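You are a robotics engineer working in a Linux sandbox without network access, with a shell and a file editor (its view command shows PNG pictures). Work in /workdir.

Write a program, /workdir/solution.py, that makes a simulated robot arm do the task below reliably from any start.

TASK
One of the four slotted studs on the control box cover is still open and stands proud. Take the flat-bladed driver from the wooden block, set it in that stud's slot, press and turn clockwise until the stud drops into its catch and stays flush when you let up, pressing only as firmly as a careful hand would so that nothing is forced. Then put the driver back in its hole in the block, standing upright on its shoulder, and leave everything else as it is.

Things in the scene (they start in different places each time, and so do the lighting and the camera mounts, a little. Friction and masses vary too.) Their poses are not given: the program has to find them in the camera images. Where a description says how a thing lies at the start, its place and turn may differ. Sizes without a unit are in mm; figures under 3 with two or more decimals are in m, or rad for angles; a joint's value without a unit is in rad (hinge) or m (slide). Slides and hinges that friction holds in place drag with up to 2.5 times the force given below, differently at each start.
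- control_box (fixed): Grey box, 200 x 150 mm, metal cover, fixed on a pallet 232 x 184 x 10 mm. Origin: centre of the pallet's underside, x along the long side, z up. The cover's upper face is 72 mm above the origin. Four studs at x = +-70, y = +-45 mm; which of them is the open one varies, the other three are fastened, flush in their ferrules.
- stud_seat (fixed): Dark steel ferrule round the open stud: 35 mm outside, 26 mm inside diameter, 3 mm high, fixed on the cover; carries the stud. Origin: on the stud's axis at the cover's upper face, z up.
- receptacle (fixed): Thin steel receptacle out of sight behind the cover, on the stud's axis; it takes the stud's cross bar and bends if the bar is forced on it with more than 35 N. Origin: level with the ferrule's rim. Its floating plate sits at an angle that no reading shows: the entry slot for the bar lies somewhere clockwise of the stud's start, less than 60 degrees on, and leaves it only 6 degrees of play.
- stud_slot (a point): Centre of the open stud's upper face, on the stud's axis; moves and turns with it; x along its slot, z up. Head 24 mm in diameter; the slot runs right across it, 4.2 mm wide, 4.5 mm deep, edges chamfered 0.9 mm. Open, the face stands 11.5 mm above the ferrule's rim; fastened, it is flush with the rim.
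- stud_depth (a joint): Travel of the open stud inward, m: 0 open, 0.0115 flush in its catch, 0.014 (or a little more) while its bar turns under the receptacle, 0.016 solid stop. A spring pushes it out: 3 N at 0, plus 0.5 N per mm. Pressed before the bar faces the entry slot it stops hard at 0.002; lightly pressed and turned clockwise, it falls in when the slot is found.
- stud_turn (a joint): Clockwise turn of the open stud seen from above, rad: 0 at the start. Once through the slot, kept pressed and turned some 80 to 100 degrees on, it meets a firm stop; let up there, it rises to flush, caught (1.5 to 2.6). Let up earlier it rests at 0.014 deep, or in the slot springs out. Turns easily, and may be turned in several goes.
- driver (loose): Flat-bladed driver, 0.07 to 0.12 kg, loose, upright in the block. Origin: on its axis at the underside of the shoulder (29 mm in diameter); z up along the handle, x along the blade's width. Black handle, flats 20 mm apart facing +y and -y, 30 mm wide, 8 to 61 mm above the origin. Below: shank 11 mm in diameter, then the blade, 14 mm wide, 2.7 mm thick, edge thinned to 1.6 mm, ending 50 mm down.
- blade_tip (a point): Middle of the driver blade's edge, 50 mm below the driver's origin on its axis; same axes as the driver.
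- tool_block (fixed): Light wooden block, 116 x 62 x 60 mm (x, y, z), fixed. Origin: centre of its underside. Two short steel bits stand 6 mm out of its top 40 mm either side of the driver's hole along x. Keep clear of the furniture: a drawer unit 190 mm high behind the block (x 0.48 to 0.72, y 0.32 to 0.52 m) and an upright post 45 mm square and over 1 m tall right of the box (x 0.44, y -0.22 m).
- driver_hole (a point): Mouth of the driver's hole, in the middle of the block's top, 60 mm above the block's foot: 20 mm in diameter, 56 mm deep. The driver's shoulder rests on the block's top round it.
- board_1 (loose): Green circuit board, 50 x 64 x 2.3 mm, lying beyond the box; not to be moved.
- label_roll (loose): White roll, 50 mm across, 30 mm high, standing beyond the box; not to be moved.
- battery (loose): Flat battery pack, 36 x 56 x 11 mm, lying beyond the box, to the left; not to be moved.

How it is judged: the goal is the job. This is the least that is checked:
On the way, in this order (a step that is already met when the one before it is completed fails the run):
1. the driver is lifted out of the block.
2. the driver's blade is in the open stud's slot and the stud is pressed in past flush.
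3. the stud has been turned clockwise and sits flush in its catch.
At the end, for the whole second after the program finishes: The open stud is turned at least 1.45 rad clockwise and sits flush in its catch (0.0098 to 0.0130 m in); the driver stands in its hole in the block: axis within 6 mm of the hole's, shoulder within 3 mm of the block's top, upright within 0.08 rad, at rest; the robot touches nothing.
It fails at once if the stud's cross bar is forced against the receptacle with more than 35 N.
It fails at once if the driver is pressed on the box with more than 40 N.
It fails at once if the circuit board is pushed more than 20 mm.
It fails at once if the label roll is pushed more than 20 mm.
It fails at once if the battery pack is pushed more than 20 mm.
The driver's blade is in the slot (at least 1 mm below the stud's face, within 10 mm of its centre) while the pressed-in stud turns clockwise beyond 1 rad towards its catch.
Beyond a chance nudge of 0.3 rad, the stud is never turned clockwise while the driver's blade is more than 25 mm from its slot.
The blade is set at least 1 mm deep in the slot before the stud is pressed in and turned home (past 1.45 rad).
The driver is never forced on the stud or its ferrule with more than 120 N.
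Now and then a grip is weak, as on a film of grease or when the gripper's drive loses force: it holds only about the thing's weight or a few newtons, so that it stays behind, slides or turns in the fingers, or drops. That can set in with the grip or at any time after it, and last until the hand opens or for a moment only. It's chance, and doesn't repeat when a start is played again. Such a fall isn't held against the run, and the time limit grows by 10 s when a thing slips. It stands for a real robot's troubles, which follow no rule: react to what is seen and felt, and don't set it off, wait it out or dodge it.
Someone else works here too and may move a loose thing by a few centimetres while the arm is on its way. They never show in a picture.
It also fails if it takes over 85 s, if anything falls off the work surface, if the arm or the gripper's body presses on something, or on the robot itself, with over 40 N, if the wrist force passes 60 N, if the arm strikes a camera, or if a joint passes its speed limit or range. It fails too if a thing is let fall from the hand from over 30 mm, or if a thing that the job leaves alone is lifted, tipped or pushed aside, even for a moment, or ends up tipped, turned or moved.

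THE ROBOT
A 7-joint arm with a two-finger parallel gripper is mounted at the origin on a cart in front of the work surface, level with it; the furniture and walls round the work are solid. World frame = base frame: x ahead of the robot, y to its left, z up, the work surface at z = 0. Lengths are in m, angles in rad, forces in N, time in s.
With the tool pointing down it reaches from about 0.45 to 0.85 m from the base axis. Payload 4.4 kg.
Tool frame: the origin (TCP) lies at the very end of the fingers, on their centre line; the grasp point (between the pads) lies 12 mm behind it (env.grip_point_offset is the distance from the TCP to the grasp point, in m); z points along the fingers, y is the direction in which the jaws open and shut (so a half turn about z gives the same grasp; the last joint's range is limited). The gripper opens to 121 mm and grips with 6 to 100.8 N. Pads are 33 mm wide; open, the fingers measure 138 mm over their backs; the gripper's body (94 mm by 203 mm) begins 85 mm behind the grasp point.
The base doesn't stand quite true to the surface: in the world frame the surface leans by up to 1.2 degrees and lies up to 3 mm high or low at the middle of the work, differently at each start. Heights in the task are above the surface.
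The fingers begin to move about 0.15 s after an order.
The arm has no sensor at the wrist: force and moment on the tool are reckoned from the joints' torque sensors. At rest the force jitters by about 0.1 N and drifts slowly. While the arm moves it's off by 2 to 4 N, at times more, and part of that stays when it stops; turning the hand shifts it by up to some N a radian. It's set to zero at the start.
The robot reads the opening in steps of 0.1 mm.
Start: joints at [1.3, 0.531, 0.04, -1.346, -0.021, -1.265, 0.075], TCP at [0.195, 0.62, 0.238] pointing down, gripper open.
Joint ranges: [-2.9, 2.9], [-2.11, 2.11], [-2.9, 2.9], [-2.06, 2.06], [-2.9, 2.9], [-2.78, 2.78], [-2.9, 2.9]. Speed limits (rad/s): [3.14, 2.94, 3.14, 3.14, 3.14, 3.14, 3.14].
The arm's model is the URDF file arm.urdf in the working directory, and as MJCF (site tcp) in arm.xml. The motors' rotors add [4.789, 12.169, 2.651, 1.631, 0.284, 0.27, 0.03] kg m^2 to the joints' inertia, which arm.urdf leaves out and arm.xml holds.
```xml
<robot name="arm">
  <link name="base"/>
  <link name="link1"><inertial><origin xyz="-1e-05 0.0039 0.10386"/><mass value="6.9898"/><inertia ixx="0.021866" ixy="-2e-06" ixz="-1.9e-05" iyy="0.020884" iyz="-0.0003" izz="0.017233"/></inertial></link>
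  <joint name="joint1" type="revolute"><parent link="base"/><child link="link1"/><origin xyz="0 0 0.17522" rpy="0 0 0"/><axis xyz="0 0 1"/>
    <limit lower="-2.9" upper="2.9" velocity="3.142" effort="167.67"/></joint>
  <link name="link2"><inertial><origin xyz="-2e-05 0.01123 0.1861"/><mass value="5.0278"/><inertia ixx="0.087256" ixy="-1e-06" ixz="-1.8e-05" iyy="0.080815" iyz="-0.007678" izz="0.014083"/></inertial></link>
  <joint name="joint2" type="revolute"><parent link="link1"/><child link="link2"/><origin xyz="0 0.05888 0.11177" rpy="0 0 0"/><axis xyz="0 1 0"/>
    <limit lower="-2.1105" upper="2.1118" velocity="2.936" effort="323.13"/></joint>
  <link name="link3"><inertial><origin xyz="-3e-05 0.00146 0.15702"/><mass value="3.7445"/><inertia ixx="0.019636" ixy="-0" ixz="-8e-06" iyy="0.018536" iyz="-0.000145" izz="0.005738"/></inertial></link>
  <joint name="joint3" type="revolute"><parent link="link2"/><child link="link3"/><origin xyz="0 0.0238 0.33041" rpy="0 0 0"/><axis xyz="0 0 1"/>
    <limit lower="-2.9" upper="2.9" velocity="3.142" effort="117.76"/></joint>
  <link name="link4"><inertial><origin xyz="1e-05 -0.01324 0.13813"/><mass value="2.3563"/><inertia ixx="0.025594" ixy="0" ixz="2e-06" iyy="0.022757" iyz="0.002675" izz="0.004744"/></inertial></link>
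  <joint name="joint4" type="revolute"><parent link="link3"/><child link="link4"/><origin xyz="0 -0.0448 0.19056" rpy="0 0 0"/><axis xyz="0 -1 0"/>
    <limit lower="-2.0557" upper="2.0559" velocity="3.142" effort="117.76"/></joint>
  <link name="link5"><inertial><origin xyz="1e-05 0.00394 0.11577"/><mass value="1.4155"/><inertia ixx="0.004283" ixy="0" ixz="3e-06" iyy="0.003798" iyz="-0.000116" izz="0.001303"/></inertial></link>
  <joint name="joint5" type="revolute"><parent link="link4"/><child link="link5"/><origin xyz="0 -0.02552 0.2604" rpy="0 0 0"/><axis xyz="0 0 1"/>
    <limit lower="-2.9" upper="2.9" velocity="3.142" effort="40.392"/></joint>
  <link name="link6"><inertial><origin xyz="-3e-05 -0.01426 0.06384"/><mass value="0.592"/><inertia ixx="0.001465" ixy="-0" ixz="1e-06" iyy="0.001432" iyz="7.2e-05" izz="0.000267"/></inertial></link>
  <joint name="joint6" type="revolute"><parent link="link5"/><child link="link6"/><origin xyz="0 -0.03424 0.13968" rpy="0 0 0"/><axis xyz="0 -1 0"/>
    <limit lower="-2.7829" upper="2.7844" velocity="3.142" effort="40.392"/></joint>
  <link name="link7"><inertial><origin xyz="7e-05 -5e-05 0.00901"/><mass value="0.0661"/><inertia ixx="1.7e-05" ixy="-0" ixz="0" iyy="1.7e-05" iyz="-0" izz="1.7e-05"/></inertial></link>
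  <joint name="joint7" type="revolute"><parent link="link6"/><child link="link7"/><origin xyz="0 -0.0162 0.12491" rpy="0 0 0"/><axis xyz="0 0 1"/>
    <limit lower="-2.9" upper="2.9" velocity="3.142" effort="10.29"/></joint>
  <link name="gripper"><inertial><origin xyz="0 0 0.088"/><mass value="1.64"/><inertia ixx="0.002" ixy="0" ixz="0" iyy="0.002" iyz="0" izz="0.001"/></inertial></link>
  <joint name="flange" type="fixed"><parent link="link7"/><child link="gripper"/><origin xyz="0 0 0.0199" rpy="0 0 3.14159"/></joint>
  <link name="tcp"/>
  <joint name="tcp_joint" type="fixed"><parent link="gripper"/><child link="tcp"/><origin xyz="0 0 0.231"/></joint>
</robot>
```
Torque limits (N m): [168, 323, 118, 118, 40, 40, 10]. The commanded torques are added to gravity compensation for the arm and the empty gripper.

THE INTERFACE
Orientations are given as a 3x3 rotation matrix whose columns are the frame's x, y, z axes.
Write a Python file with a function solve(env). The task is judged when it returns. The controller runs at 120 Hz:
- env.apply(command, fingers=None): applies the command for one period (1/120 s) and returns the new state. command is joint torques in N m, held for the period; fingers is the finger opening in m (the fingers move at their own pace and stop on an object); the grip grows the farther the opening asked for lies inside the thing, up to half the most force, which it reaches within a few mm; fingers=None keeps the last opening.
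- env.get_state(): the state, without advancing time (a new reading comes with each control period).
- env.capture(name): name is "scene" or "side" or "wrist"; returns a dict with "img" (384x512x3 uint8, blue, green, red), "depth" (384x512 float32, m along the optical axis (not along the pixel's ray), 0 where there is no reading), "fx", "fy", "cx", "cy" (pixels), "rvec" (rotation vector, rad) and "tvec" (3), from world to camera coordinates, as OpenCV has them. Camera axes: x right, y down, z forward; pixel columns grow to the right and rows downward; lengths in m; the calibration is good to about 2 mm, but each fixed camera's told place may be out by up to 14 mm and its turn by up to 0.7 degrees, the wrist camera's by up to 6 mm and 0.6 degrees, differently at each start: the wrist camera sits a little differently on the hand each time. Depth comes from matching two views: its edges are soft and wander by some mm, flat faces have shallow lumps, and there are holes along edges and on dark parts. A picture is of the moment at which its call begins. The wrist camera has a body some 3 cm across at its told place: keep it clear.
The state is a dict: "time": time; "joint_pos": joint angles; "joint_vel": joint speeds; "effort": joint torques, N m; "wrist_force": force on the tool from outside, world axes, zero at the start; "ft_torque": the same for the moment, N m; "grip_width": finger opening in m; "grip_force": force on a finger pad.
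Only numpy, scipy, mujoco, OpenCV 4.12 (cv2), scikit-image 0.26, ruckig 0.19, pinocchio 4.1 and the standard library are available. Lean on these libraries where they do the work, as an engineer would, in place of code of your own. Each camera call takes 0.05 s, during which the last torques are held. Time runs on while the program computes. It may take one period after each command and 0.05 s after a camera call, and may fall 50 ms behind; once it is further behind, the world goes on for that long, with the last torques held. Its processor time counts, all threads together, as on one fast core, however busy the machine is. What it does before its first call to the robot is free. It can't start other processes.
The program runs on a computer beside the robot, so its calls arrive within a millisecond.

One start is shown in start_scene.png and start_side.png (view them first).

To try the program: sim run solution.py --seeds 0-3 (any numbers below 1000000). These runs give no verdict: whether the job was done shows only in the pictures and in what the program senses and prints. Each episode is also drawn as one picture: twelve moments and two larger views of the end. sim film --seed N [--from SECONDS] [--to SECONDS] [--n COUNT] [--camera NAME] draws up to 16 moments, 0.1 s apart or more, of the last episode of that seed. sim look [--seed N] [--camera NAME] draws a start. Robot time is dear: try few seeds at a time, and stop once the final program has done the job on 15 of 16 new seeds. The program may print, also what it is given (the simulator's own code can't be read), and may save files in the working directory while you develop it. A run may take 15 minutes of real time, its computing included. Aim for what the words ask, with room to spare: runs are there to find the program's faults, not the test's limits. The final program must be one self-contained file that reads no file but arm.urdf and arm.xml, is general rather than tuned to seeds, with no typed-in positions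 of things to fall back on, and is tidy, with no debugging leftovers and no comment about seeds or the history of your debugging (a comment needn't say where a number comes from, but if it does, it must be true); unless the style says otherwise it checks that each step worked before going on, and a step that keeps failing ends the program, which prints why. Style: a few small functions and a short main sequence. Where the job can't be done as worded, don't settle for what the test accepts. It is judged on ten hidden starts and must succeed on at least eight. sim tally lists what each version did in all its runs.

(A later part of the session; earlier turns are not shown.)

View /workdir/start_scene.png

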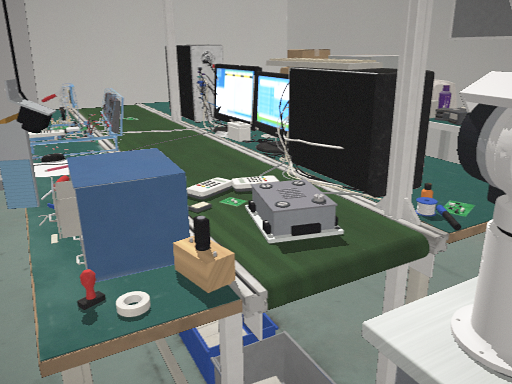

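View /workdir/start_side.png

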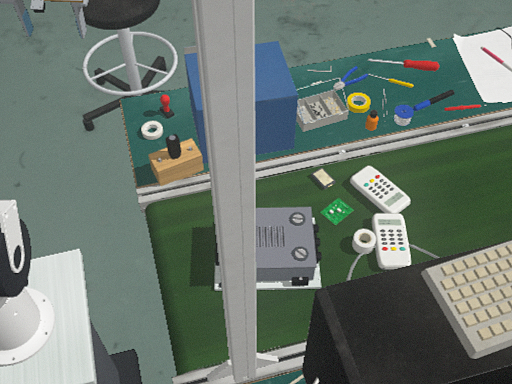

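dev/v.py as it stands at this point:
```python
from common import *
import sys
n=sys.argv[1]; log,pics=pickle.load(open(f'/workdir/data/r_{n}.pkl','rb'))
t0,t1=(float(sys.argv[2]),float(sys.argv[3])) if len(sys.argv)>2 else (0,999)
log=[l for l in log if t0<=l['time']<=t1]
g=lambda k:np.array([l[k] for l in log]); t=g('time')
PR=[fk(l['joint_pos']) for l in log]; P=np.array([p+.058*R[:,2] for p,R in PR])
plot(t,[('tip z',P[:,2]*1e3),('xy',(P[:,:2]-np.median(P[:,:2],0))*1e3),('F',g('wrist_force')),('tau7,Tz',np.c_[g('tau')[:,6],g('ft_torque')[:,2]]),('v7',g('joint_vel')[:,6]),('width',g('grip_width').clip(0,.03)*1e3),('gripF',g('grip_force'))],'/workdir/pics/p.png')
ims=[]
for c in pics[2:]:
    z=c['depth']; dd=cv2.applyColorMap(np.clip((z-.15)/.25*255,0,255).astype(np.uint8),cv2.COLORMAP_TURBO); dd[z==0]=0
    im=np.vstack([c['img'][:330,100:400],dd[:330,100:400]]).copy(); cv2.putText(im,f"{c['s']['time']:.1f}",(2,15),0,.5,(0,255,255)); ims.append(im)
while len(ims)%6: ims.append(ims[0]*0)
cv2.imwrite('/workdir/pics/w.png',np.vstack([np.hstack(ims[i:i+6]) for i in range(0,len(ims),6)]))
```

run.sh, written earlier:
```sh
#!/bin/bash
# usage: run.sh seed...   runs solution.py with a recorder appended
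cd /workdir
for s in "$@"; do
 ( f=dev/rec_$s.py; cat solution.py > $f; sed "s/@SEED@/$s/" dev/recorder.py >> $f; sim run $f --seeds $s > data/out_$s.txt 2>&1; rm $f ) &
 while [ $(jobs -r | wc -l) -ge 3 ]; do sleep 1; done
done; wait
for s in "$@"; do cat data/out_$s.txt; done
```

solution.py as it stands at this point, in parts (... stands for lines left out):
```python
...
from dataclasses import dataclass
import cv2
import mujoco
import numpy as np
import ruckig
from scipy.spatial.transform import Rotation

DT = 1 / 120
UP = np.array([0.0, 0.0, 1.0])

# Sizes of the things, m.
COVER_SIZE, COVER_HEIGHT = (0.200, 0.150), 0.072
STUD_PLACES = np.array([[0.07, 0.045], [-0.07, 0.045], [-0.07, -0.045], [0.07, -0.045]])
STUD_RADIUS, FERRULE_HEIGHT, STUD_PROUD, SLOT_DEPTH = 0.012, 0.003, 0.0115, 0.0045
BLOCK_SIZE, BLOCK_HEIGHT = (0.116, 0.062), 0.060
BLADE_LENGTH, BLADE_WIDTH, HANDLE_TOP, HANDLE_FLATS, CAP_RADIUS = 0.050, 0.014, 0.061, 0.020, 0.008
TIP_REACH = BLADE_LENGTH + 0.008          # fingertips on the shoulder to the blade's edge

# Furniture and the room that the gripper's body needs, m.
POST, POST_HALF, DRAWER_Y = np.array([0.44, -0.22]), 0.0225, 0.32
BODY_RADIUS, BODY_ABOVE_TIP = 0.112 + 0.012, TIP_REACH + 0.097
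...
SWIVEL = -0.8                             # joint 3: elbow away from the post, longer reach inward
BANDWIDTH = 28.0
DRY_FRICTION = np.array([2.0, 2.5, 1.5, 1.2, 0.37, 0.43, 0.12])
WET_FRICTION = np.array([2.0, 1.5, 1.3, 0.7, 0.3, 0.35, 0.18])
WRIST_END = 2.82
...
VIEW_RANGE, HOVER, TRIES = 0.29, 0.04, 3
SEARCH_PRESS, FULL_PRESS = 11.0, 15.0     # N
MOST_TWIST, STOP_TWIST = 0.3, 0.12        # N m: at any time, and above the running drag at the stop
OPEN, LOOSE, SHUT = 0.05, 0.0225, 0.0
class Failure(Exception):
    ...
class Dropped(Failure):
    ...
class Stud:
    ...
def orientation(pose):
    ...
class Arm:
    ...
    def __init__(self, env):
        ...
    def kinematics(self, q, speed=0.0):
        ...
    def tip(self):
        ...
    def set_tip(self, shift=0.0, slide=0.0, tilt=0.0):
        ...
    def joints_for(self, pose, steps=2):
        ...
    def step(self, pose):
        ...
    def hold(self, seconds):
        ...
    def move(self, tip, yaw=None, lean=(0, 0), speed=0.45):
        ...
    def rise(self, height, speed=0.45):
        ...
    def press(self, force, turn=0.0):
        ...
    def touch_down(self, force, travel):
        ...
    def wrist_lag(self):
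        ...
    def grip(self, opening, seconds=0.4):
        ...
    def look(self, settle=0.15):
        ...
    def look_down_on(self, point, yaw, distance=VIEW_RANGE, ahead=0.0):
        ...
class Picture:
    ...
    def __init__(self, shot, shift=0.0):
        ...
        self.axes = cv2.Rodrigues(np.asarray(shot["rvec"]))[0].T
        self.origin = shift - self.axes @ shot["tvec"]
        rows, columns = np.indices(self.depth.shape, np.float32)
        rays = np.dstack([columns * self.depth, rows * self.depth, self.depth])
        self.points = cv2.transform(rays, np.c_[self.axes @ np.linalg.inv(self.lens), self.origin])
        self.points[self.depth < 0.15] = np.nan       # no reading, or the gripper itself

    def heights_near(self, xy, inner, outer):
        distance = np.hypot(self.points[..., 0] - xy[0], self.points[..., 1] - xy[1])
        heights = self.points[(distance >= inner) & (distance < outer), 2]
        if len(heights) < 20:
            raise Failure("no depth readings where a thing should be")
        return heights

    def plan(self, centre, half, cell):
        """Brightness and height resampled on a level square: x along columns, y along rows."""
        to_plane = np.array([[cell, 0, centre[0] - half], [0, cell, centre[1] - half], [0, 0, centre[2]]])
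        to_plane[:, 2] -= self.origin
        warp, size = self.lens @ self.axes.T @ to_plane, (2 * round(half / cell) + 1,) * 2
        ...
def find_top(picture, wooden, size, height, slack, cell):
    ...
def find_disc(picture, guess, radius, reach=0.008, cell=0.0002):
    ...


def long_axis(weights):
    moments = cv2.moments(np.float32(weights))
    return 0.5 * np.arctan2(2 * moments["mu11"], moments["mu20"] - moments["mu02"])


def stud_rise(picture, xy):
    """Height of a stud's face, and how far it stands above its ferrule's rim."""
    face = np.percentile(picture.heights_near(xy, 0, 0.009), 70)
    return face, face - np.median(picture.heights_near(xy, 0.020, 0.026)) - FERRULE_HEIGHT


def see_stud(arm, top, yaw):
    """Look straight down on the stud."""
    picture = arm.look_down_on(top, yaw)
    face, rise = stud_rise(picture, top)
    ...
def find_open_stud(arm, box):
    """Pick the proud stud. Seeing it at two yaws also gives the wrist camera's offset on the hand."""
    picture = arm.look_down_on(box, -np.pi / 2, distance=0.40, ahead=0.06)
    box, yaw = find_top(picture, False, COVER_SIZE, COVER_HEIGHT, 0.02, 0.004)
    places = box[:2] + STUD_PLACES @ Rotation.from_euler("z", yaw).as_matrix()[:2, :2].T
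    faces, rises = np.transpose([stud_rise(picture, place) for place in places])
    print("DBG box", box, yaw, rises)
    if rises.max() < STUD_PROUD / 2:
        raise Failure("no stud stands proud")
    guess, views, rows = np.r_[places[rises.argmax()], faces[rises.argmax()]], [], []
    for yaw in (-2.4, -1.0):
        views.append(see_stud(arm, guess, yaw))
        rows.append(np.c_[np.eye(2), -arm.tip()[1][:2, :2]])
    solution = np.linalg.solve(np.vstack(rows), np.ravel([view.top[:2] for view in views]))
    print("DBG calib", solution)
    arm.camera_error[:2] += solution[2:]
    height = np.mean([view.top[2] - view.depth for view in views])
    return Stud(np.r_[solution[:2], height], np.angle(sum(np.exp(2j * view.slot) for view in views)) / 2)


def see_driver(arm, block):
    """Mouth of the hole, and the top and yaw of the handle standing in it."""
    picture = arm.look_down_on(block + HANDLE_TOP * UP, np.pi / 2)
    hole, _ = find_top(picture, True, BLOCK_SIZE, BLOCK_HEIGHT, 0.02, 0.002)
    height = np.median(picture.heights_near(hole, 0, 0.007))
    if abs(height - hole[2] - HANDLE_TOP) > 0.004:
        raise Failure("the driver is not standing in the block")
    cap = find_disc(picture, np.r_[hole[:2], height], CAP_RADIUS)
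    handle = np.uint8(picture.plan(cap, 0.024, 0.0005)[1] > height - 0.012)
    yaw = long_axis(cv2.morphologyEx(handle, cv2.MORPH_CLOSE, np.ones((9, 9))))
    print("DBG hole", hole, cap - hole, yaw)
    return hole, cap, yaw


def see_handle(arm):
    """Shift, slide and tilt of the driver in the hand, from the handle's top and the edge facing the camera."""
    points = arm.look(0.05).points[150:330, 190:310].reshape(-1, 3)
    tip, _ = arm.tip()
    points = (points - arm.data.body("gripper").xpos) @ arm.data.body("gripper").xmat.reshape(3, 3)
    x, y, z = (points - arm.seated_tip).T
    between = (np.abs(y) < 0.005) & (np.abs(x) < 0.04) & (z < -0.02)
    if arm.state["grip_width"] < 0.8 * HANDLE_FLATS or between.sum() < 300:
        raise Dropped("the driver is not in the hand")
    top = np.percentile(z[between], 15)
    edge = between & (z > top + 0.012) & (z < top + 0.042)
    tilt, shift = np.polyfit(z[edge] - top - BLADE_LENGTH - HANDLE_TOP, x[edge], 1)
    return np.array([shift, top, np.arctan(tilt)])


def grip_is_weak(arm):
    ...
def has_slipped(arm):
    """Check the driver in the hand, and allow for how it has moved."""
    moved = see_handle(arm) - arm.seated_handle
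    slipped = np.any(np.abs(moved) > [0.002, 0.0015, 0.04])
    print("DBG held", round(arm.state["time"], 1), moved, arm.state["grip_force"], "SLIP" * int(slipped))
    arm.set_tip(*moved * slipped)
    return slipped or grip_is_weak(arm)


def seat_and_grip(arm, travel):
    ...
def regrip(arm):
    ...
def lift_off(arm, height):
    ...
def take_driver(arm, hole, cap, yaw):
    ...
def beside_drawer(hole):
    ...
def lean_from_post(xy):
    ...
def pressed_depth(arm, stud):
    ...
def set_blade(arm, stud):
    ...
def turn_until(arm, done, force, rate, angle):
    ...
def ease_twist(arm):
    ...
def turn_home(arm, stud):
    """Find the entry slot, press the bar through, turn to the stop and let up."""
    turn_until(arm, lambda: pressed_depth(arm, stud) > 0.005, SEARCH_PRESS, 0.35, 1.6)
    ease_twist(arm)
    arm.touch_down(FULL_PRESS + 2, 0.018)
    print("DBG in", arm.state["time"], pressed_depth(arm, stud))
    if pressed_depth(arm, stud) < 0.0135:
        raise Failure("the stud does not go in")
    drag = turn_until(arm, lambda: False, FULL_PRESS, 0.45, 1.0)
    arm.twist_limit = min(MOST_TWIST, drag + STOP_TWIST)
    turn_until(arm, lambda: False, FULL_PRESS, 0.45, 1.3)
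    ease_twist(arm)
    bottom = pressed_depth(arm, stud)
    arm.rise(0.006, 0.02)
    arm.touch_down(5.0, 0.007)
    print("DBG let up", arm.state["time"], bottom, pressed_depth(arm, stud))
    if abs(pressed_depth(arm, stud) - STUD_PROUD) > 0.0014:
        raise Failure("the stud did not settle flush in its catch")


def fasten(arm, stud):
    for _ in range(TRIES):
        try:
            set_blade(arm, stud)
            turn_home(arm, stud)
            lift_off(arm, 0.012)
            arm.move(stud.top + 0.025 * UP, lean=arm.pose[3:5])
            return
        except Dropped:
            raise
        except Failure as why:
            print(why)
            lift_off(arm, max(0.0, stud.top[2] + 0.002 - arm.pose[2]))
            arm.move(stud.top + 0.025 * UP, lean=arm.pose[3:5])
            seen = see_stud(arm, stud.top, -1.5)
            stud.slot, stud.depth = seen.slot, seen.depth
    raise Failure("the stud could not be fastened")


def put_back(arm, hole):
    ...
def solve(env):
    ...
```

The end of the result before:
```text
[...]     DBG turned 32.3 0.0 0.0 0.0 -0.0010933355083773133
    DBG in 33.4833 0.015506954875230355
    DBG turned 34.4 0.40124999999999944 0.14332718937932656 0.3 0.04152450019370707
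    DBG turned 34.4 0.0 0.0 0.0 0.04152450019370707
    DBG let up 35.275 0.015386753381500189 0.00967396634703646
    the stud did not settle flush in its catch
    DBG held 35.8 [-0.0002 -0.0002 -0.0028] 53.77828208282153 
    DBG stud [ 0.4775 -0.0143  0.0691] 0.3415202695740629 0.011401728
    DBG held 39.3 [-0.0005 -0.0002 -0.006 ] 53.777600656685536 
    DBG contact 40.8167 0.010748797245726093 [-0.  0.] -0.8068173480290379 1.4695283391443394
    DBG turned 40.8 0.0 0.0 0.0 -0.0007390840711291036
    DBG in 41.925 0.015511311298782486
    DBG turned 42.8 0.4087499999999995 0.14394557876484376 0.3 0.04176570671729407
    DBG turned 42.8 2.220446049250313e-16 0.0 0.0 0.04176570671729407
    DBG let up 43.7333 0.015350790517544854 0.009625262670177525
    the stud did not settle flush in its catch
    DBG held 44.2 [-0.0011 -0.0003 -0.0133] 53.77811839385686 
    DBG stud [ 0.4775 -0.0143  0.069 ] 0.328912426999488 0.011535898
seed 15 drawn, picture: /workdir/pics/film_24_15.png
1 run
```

```bash
cd /workdir; python3 - <<'E'
s=open('solution.py').read()
def rep(a,b):
    global s
    assert s.count(a)==1,(a,s.count(a)); s=s.replace(a,b)
rep('''    def heights_near(self, xy, inner, outer):
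        distance = np.hypot(self.points[..., 0] - xy[0], self.points[..., 1] - xy[1])
        heights = self.points[(distance >= inner) & (distance < outer), 2]
        if len(heights) < 20:
            raise Failure("no depth readings where a thing should be")
        return heights
''','''    def heights_near(self, point, inner, outer):
        """Heights seen in a ring round the point, at roughly its level."""
        x, y, z = cv2.split(self.points)
        distance = np.hypot(x - point[0], y - point[1])
        return z[(distance >= inner) & (distance < outer) & (np.abs(z - point[2]) < 0.025)]
''')
rep('''def stud_rise(picture, xy):
    """Height of a stud's face, and how far it stands above its ferrule's rim."""
    face = np.percentile(picture.heights_near(xy, 0, 0.009), 70)
    return face, face - np.median(picture.heights_near(xy, 0.020, 0.026)) - FERRULE_HEIGHT
''','''def stud_rise(picture, point):
    """Height of a stud's face, and how far it stands above its ferrule's rim."""
    face, cover = picture.heights_near(point, 0, 0.009), picture.heights_near(point, 0.020, 0.026)
    if min(len(face), len(cover)) < 20:
        raise Failure("a stud is hidden from the camera")
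    return np.percentile(face, 70), np.percentile(face, 70) - np.median(cover) - FERRULE_HEIGHT
''')
rep("STUD_PLACES = np.array([[0.07, 0.045], [-0.07, 0.045], [-0.07, -0.045], [0.07, -0.045]])","STUD_PLACES = [(x, y, 0) for x in (-0.07, 0.07) for y in (-0.045, 0.045)]")
rep('''places = box[:2] + STUD_PLACES @ Rotation.from_euler("z", yaw).as_matrix()[:2, :2].T''','''places = box + Rotation.from_euler("z", yaw).apply(STUD_PLACES)''')
rep("np.r_[places[rises.argmax()], faces","np.r_[places[rises.argmax(), :2], faces")
rep('''    height = np.median(picture.heights_near(hole, 0, 0.007))
    if abs(height - hole[2] - HANDLE_TOP) > 0.004:
''','''    heights = picture.heights_near(hole + HANDLE_TOP * UP, 0, 0.007)
    height = np.median(heights) if len(heights) > 20 else np.inf
    if abs(height - hole[2] - HANDLE_TOP) > 0.004:
''')
rep("top - BLADE_LENGTH - HANDLE_TOP, x[edge], 1)","top - 0.027, x[edge], 1)")
rep('''    slipped = np.any(np.abs(moved) > [0.002, 0.0015, 0.04])
''','''    slipped = np.any(np.abs(moved) > [0.0015, 0.0015, 0.04])
''')
rep("    arm.set_tip(*moved * slipped)\n","    shift, slide, tilt = moved * slipped\n    arm.set_tip(shift + (BLADE_LENGTH + HANDLE_TOP - 0.027) * np.sin(tilt), slide, tilt)\n")
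rep("abs(pressed_depth(arm, stud) - STUD_PROUD) > 0.0014","not 0.004 < bottom - pressed_depth(arm, stud) < 0.007")
rep("            stud.slot, stud.depth = seen.slot, seen.depth\n","            stud.slot, stud.depth = seen.slot, seen.depth\n            if abs(stud.depth - STUD_PROUD) < 0.0012:\n                return\n")
open('solution.py','w').write(s)
E
dev/run.sh 4 5 22 30 31 32 | grep -v "DBG \(stud\|hole\|put\)\|drawn\|1 run\|printed"
```

```text
seed 4: ran (44.39 s, 0.14 s of it while the program computed)
  peaks (forces smoothed over 0.04 s; joint_speed as a share of its limit): {'wrist_N': 16.34, 'joint_speed': 0.63}
    DBG box [ 0.5669 -0.0537  0.071 ] 3.115102456542884 [ 0.0114 -0.0005 -0.0008 -0.0006]
    DBG calib [ 0.6363 -0.0127 -0.0012 -0.0008]
    DBG seated 0.00378992124701584 [ 0.0144 -0.1089 -0.0234]
    DBG held 12.2 [-0.0023  0.0241 -0.0511] 4.913402572274208 SLIP
    the grip gave way at 15.1 s; gripping again
    DBG held 17.0 [ 0.0002 -0.0003  0.0041] 72.46491735121708 
    DBG held 19.5 [ 0.0001 -0.0005 -0.0113] 72.46551765155345 
    DBG contact 21.6833 0.002266047130209454 [-0.  0.] -0.10350863778881932 -0.24578959846928297
    DBG turned 24.3 0.8047752388258833 0.11042206344832635 0.3 0.004265459738547639
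    DBG in 25.9333 0.01649455599943032
    DBG turned 28.2 1.0012499999999847 0.10101800260530838 0.3 0.004123877555260114
    DBG turned 30.0 0.8475000000000323 0.10125701448876184 0.22101800260530838 0.04047332108384927
    DBG let up 30.9417 0.016527067795437358 0.011192095541741649
    DBG held 31.4 [ 0.0004 -0.0005 -0.0066] 72.4668155838026 
    DBG held 34.8 [ 0.0002 -0.0006 -0.0134] 72.4671984422639 
seed 5: stopped at 46.54 s: the program stopped with an error, or used up its computing time (46.54 s)
  peaks (forces smoothed over 0.04 s; joint_speed as a share of its limit): {'wrist_N': 15.14, 'joint_speed': 0.62}
    Traceback (most recent call last):
      File "/workdir/dev/rec_5.py", line 468, in fasten
        lift_off(arm, 0.012)
        ~~~~~~~~^^^^^^^^^^^^
      File "/workdir/dev/rec_5.py", line 371, in lift_off
        raise Failure("the driver keeps slipping from the fingers")
    program.Failure: the driver keeps slipping from the fingers
    
    During handling of the above exception, another exception occurred:
    
    Traceback (most recent call last):
      File "/workdir/dev/rec_5.py", line 537, in solve
        try: _solve(Rec())
             ~~~~~~^^^^^^^
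      File "/workdir/dev/rec_5.py", line 519, in solve
        fasten(arm, stud)
        ~~~~~~^^^^^^^^^^^
      File "/workdir/dev/rec_5.py", line 475, in fasten
        lift_off(arm, max(0.0, stud.top[2] + 0.002 - arm.pose[2]))
        ~~~~~~~~^^^^^^^^^^^^^^^^^^^^^^^^^^^^^^^^^^^^^^^^^^^^^^^^^^
      File "/workdir/dev/rec_5.py", line 371, in lift_off
        raise Failure("the driver keeps slipping from the fingers")
    program.Failure: the driver keeps slipping from the fingers
    DBG box [ 0.5558 -0.0411  0.066 ] 0.01031542262758297 [-0.0007 -0.0005 -0.0006  0.0111]
    DBG calib [ 0.6251  0.0068 -0.0047 -0.0035]
    DBG seated 0.0011127303532995764 [ 0.0149 -0.1111  0.0021]
    DBG held 12.5 [-0.      0.     -0.0147] 54.545667675037976 
    DBG held 15.2 [-0.0002 -0.0003 -0.0038] 54.546335199393226 
    DBG contact 16.9 -9.296566150808472e-05 [-0.  0.] 0.24034317899418098 -0.44041700693668107
    DBG turned 19.0 0.5540898831887819 0.0877122554676764 0.3 0.003299542792407739
    DBG in 20.65 0.014151864574702888
    DBG turned 22.9 1.0012499999999886 0.07886703581080437 0.3 0.003007241785844883
    DBG turned 24.6 0.7725000000000295 0.07952638530753638 0.19886703581080437 0.04234597405053098
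    DBG let up 25.6583 0.014144300845866526 0.0092176132919347
    DBG held 26.1 [-0.0001  0.0018 -0.0291] 50.3995156288147 SLIP
    the grip gave way at 27.6 s; gripping again
    DBG held 29.4 [ 0.0005  0.0025 -0.0077] 50.37934362888336 SLIP
    the grip gave way at 31.1 s; gripping again
    DBG held 33.0 [ 0.001   0.0026 -0.0057] 50.39412081241608 SLIP
    the grip gave way at 34.5 s; gripping again
    the driver keeps slipping from the fingers
    DBG held 36.3 [ 0.001   0.003  -0.0142] 50.38685381412506 SLIP
    the grip gave way at 38.1 s; gripping again
    DBG held 40.0 [ 0.0009  0.0071 -0.0117] 50.39964258670807 SLIP
    the grip gave way at 41.4 s; gripping again
    DBG held 43.2 [ 0.0019  0.0088 -0.0256] 50.00548481941223 SLIP
    the grip gave way at 45.2 s; gripping again
seed 22: ran (40.39 s, 0.1 s of it while the program computed)
  peaks (forces smoothed over 0.04 s; joint_speed as a share of its limit): {'wrist_N': 14.72, 'joint_speed': 0.59}
    DBG box [ 0.5542 -0.0151  0.0706] 0.03102686075494013 [ 0.0109 -0.0003 -0.0008 -0.0005]
    DBG calib [ 0.4841 -0.0649  0.0008 -0.002 ]
    DBG seated -0.0004537824872753865 [ 0.0141 -0.1122 -0.0093]
    DBG held 12.6 [-0.      0.0001 -0.012 ] 52.649693727004205 
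    DBG held 15.3 [-0.0001 -0.0003 -0.0102] 52.64966755416026 
    DBG contact 17.275 0.0019168140657133733 [-0.  0.] -1.0823398201111918 -0.10415014233257607
    DBG turned 20.5 0.9994079350221772 0.09346625105114131 0.3 0.003511657670747556
    DBG in 22.2 0.016157620015961972
    DBG turned 24.4 1.0012499999999944 0.08451839623601065 0.3 0.0034208166501080717
    DBG turned 26.4 0.8662499999999997 0.08505342893960005 0.20451839623601065 0.04222752375350636
    DBG let up 27.2583 0.01610657950740801 0.010642311532524451
    DBG held 27.7 [ 0.0001 -0.0001  0.001 ] 52.65094349901574 
    DBG held 30.8 [-0.0001 -0.0003 -0.0079] 52.650255304288294 
seed 30: ran (40.2 s, 0.14 s of it while the program computed)
  peaks (forces smoothed over 0.04 s; joint_speed as a share of its limit): {'wrist_N': 14.82, 'joint_speed': 0.61}
    DBG box [0.6431 0.0121 0.071 ] 3.073866869172424 [-0.0007 -0.0008  0.011  -0.0003]
    DBG calib [ 0.5717  0.0594  0.0017 -0.0005]
    DBG seated 0.00016873809835067644 [ 0.0147 -0.1115  0.0151]
    DBG held 12.8 [-0.      0.0001 -0.009 ] 53.91467107907374 
    DBG held 15.2 [ 0.     -0.0001 -0.0012] 53.91557699833356 
    DBG contact 17.175 0.0018655336862624904 [-0.  0.] 0.26783326004570523 -1.0324999196984805
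    DBG turned 20.3 0.976371006039876 0.09222484257751717 0.3 0.003295876514489482
    DBG in 21.9583 0.016128307639631582
    DBG turned 24.2 1.0012500000000104 0.08355607638261073 0.3 0.003046276234237588
    DBG turned 25.6 0.6187500000000237 0.08391184120377292 0.08713947629102593 0.003071436138083694
    DBG let up 26.4833 0.016142328215435518 0.011316970642029344
    DBG held 26.9 [ 0.0001 -0.0001  0.0034] 53.901523088243266 
    DBG held 30.4 [ 0.0001 -0.0001 -0.0019] 53.90260544852936 
seed 31: ran (40.24 s, 0.12 s of it while the program computed)
  peaks (forces smoothed over 0.04 s; joint_speed as a share of its limit): {'wrist_N': 16.08, 'joint_speed': 0.6}
    DBG box [0.5578 0.0351 0.0738] 3.113014138774098 [-0.0004 -0.0009 -0.0004  0.0106]
    DBG calib [ 0.4895 -0.0074 -0.0033 -0.0076]
    DBG seated -0.002453097570405391 [ 0.0156 -0.1146  0.012 ]
    DBG held 12.8 [-0.      0.0005 -0.0031] 35.51237223475255 
    DBG held 15.5 [-0.      0.0002 -0.0005] 35.51168540987419 
    DBG contact 17.4 0.0014929775249485154 [-0.  0.] 0.06275311144951609 -1.4495096690344473
    DBG turned 19.7 0.6843925347468147 0.06866690440108662 0.3 0.00062200017661318
    DBG in 21.4583 0.016049442464935466
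    DBG turned 23.7 1.0012499999999882 0.05965863903466406 0.3 0.002315685792951827
    DBG turned 25.6 0.8700000000000327 0.05998241693358506 0.17965863903466406 0.04101277355243038
    DBG let up 26.5167 0.01600182181205667 0.010823184416692156
    DBG held 27.0 [ 0.0001  0.0001 -0.0063] 35.51413414086369 
    DBG held 30.5 [ 0.0001  0.0001 -0.0006] 35.5120029375189 
seed 32: ran (38.75 s, 0.09 s of it while the program computed)
  peaks (forces smoothed over 0.04 s; joint_speed as a share of its limit): {'wrist_N': 14.16, 'joint_speed': 0.58}
    DBG box [0.6052 0.0201 0.0761] 0.0636408365227022 [ 0.0103 -0.001  -0.0008 -0.0006]
    DBG calib [ 0.5334 -0.0321 -0.001  -0.0007]
    DBG seated -0.0037644195406029562 [ 0.015  -0.1164  0.0159]
    DBG held 12.8 [-0.     -0.     -0.0117] 55.8960311536066 
    DBG held 15.3 [ 0.0001 -0.0003 -0.0123] 55.76594962522677 
    DBG contact 17.4917 0.0018719381264359928 [-0.  0.] -0.7945250558407203 -0.9254088287284801
    DBG turned 19.2 0.4662708680531378 0.05019176024257295 0.3 0.0004472003456891249
    DBG in 20.9167 0.016087041512902533
    DBG turned 23.1 1.00125 0.07939980401803057 0.3 0.0032550476850150556
    DBG turned 25.0 0.8549999999999818 0.08029941213552179 0.19939980401803056 0.04053197811474041
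    DBG let up 25.9417 0.016051835737511636 0.010663266057514774
    DBG held 26.4 [ 0.0002 -0.0003 -0.0124] 55.766889679841825 
    DBG held 29.2 [ 0.0002 -0.0003 -0.0112] 55.76703898397909
```

```bash
cd /workdir; cat data/out_5.txt | grep -v "^      "| head -24; tail -6 data/out_30.txt; cd dev; python3 v.py 4 9 19; cp ../pics/p.png ../pics/p4.png; python3 v.py 5 14 36; sim film --seed 5 --from 15 --to 45 --camera side --n 8
```

View /workdir/pics/p4.png

View /workdir/pics/p.png

View /workdir/pics/w.png

```text
seed 5: stopped at 46.54 s: the program stopped with an error, or used up its computing time (46.54 s)
  peaks (forces smoothed over 0.04 s; joint_speed as a share of its limit): {'wrist_N': 15.14, 'joint_speed': 0.62}
  printed:
    Traceback (most recent call last):
    program.Failure: the driver keeps slipping from the fingers
    
    During handling of the above exception, another exception occurred:
    
    Traceback (most recent call last):
    program.Failure: the driver keeps slipping from the fingers
    DBG box [ 0.5558 -0.0411  0.066 ] 0.01031542262758297 [-0.0007 -0.0005 -0.0006  0.0111]
    DBG stud [0.6193 0.0062 0.0809] -0.6448767250184438 0.00044999365
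    DBG stud [0.6247 0.001  0.0813] -0.624427858739476 0.00010315422
    DBG calib [ 0.6251  0.0068 -0.0047 -0.0035]
    DBG hole [0.39   0.3797 0.0612] [ 0.0008 -0.0016  0.0622] -0.11929920112534126
    DBG seated 0.0011127303532995764 [ 0.0149 -0.1111  0.0021]
    DBG held 12.5 [-0.      0.     -0.0147] 54.545667675037976 
    DBG held 15.2 [-0.0002 -0.0003 -0.0038] 54.546335199393226 
    DBG contact 16.9 -9.296566150808472e-05 [-0.  0.] 0.24034317899418098 -0.44041700693668107
    DBG turned 19.0 0.5540898831887819 0.0877122554676764 0.3 0.003299542792407739
    DBG in 20.65 0.014151864574702888
    DBG turned 22.9 1.0012499999999886 0.07886703581080437 0.3 0.003007241785844883
    DBG turned 24.6 0.7725000000000295 0.07952638530753638 0.19886703581080437 0.04234597405053098
    DBG let up 25.6583 0.014144300845866526 0.0092176132919347
    DBG held 30.4 [ 0.0001 -0.0001 -0.0019] 53.90260544852936 
    DBG put [-0.0002  0.0002 -0.0499]
    DBG hole [0.4094 0.3178 0.0533] [0.     0.0008 0.0621] -0.010887081581207892
    DBG stud [0.5721 0.059  0.0732] 0.15068814396264674 0.011382371
seed 30 drawn, picture: /workdir/pics/film_28_30.png
1 run
picture: /workdir/dev/pics/part_0_5.png
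```

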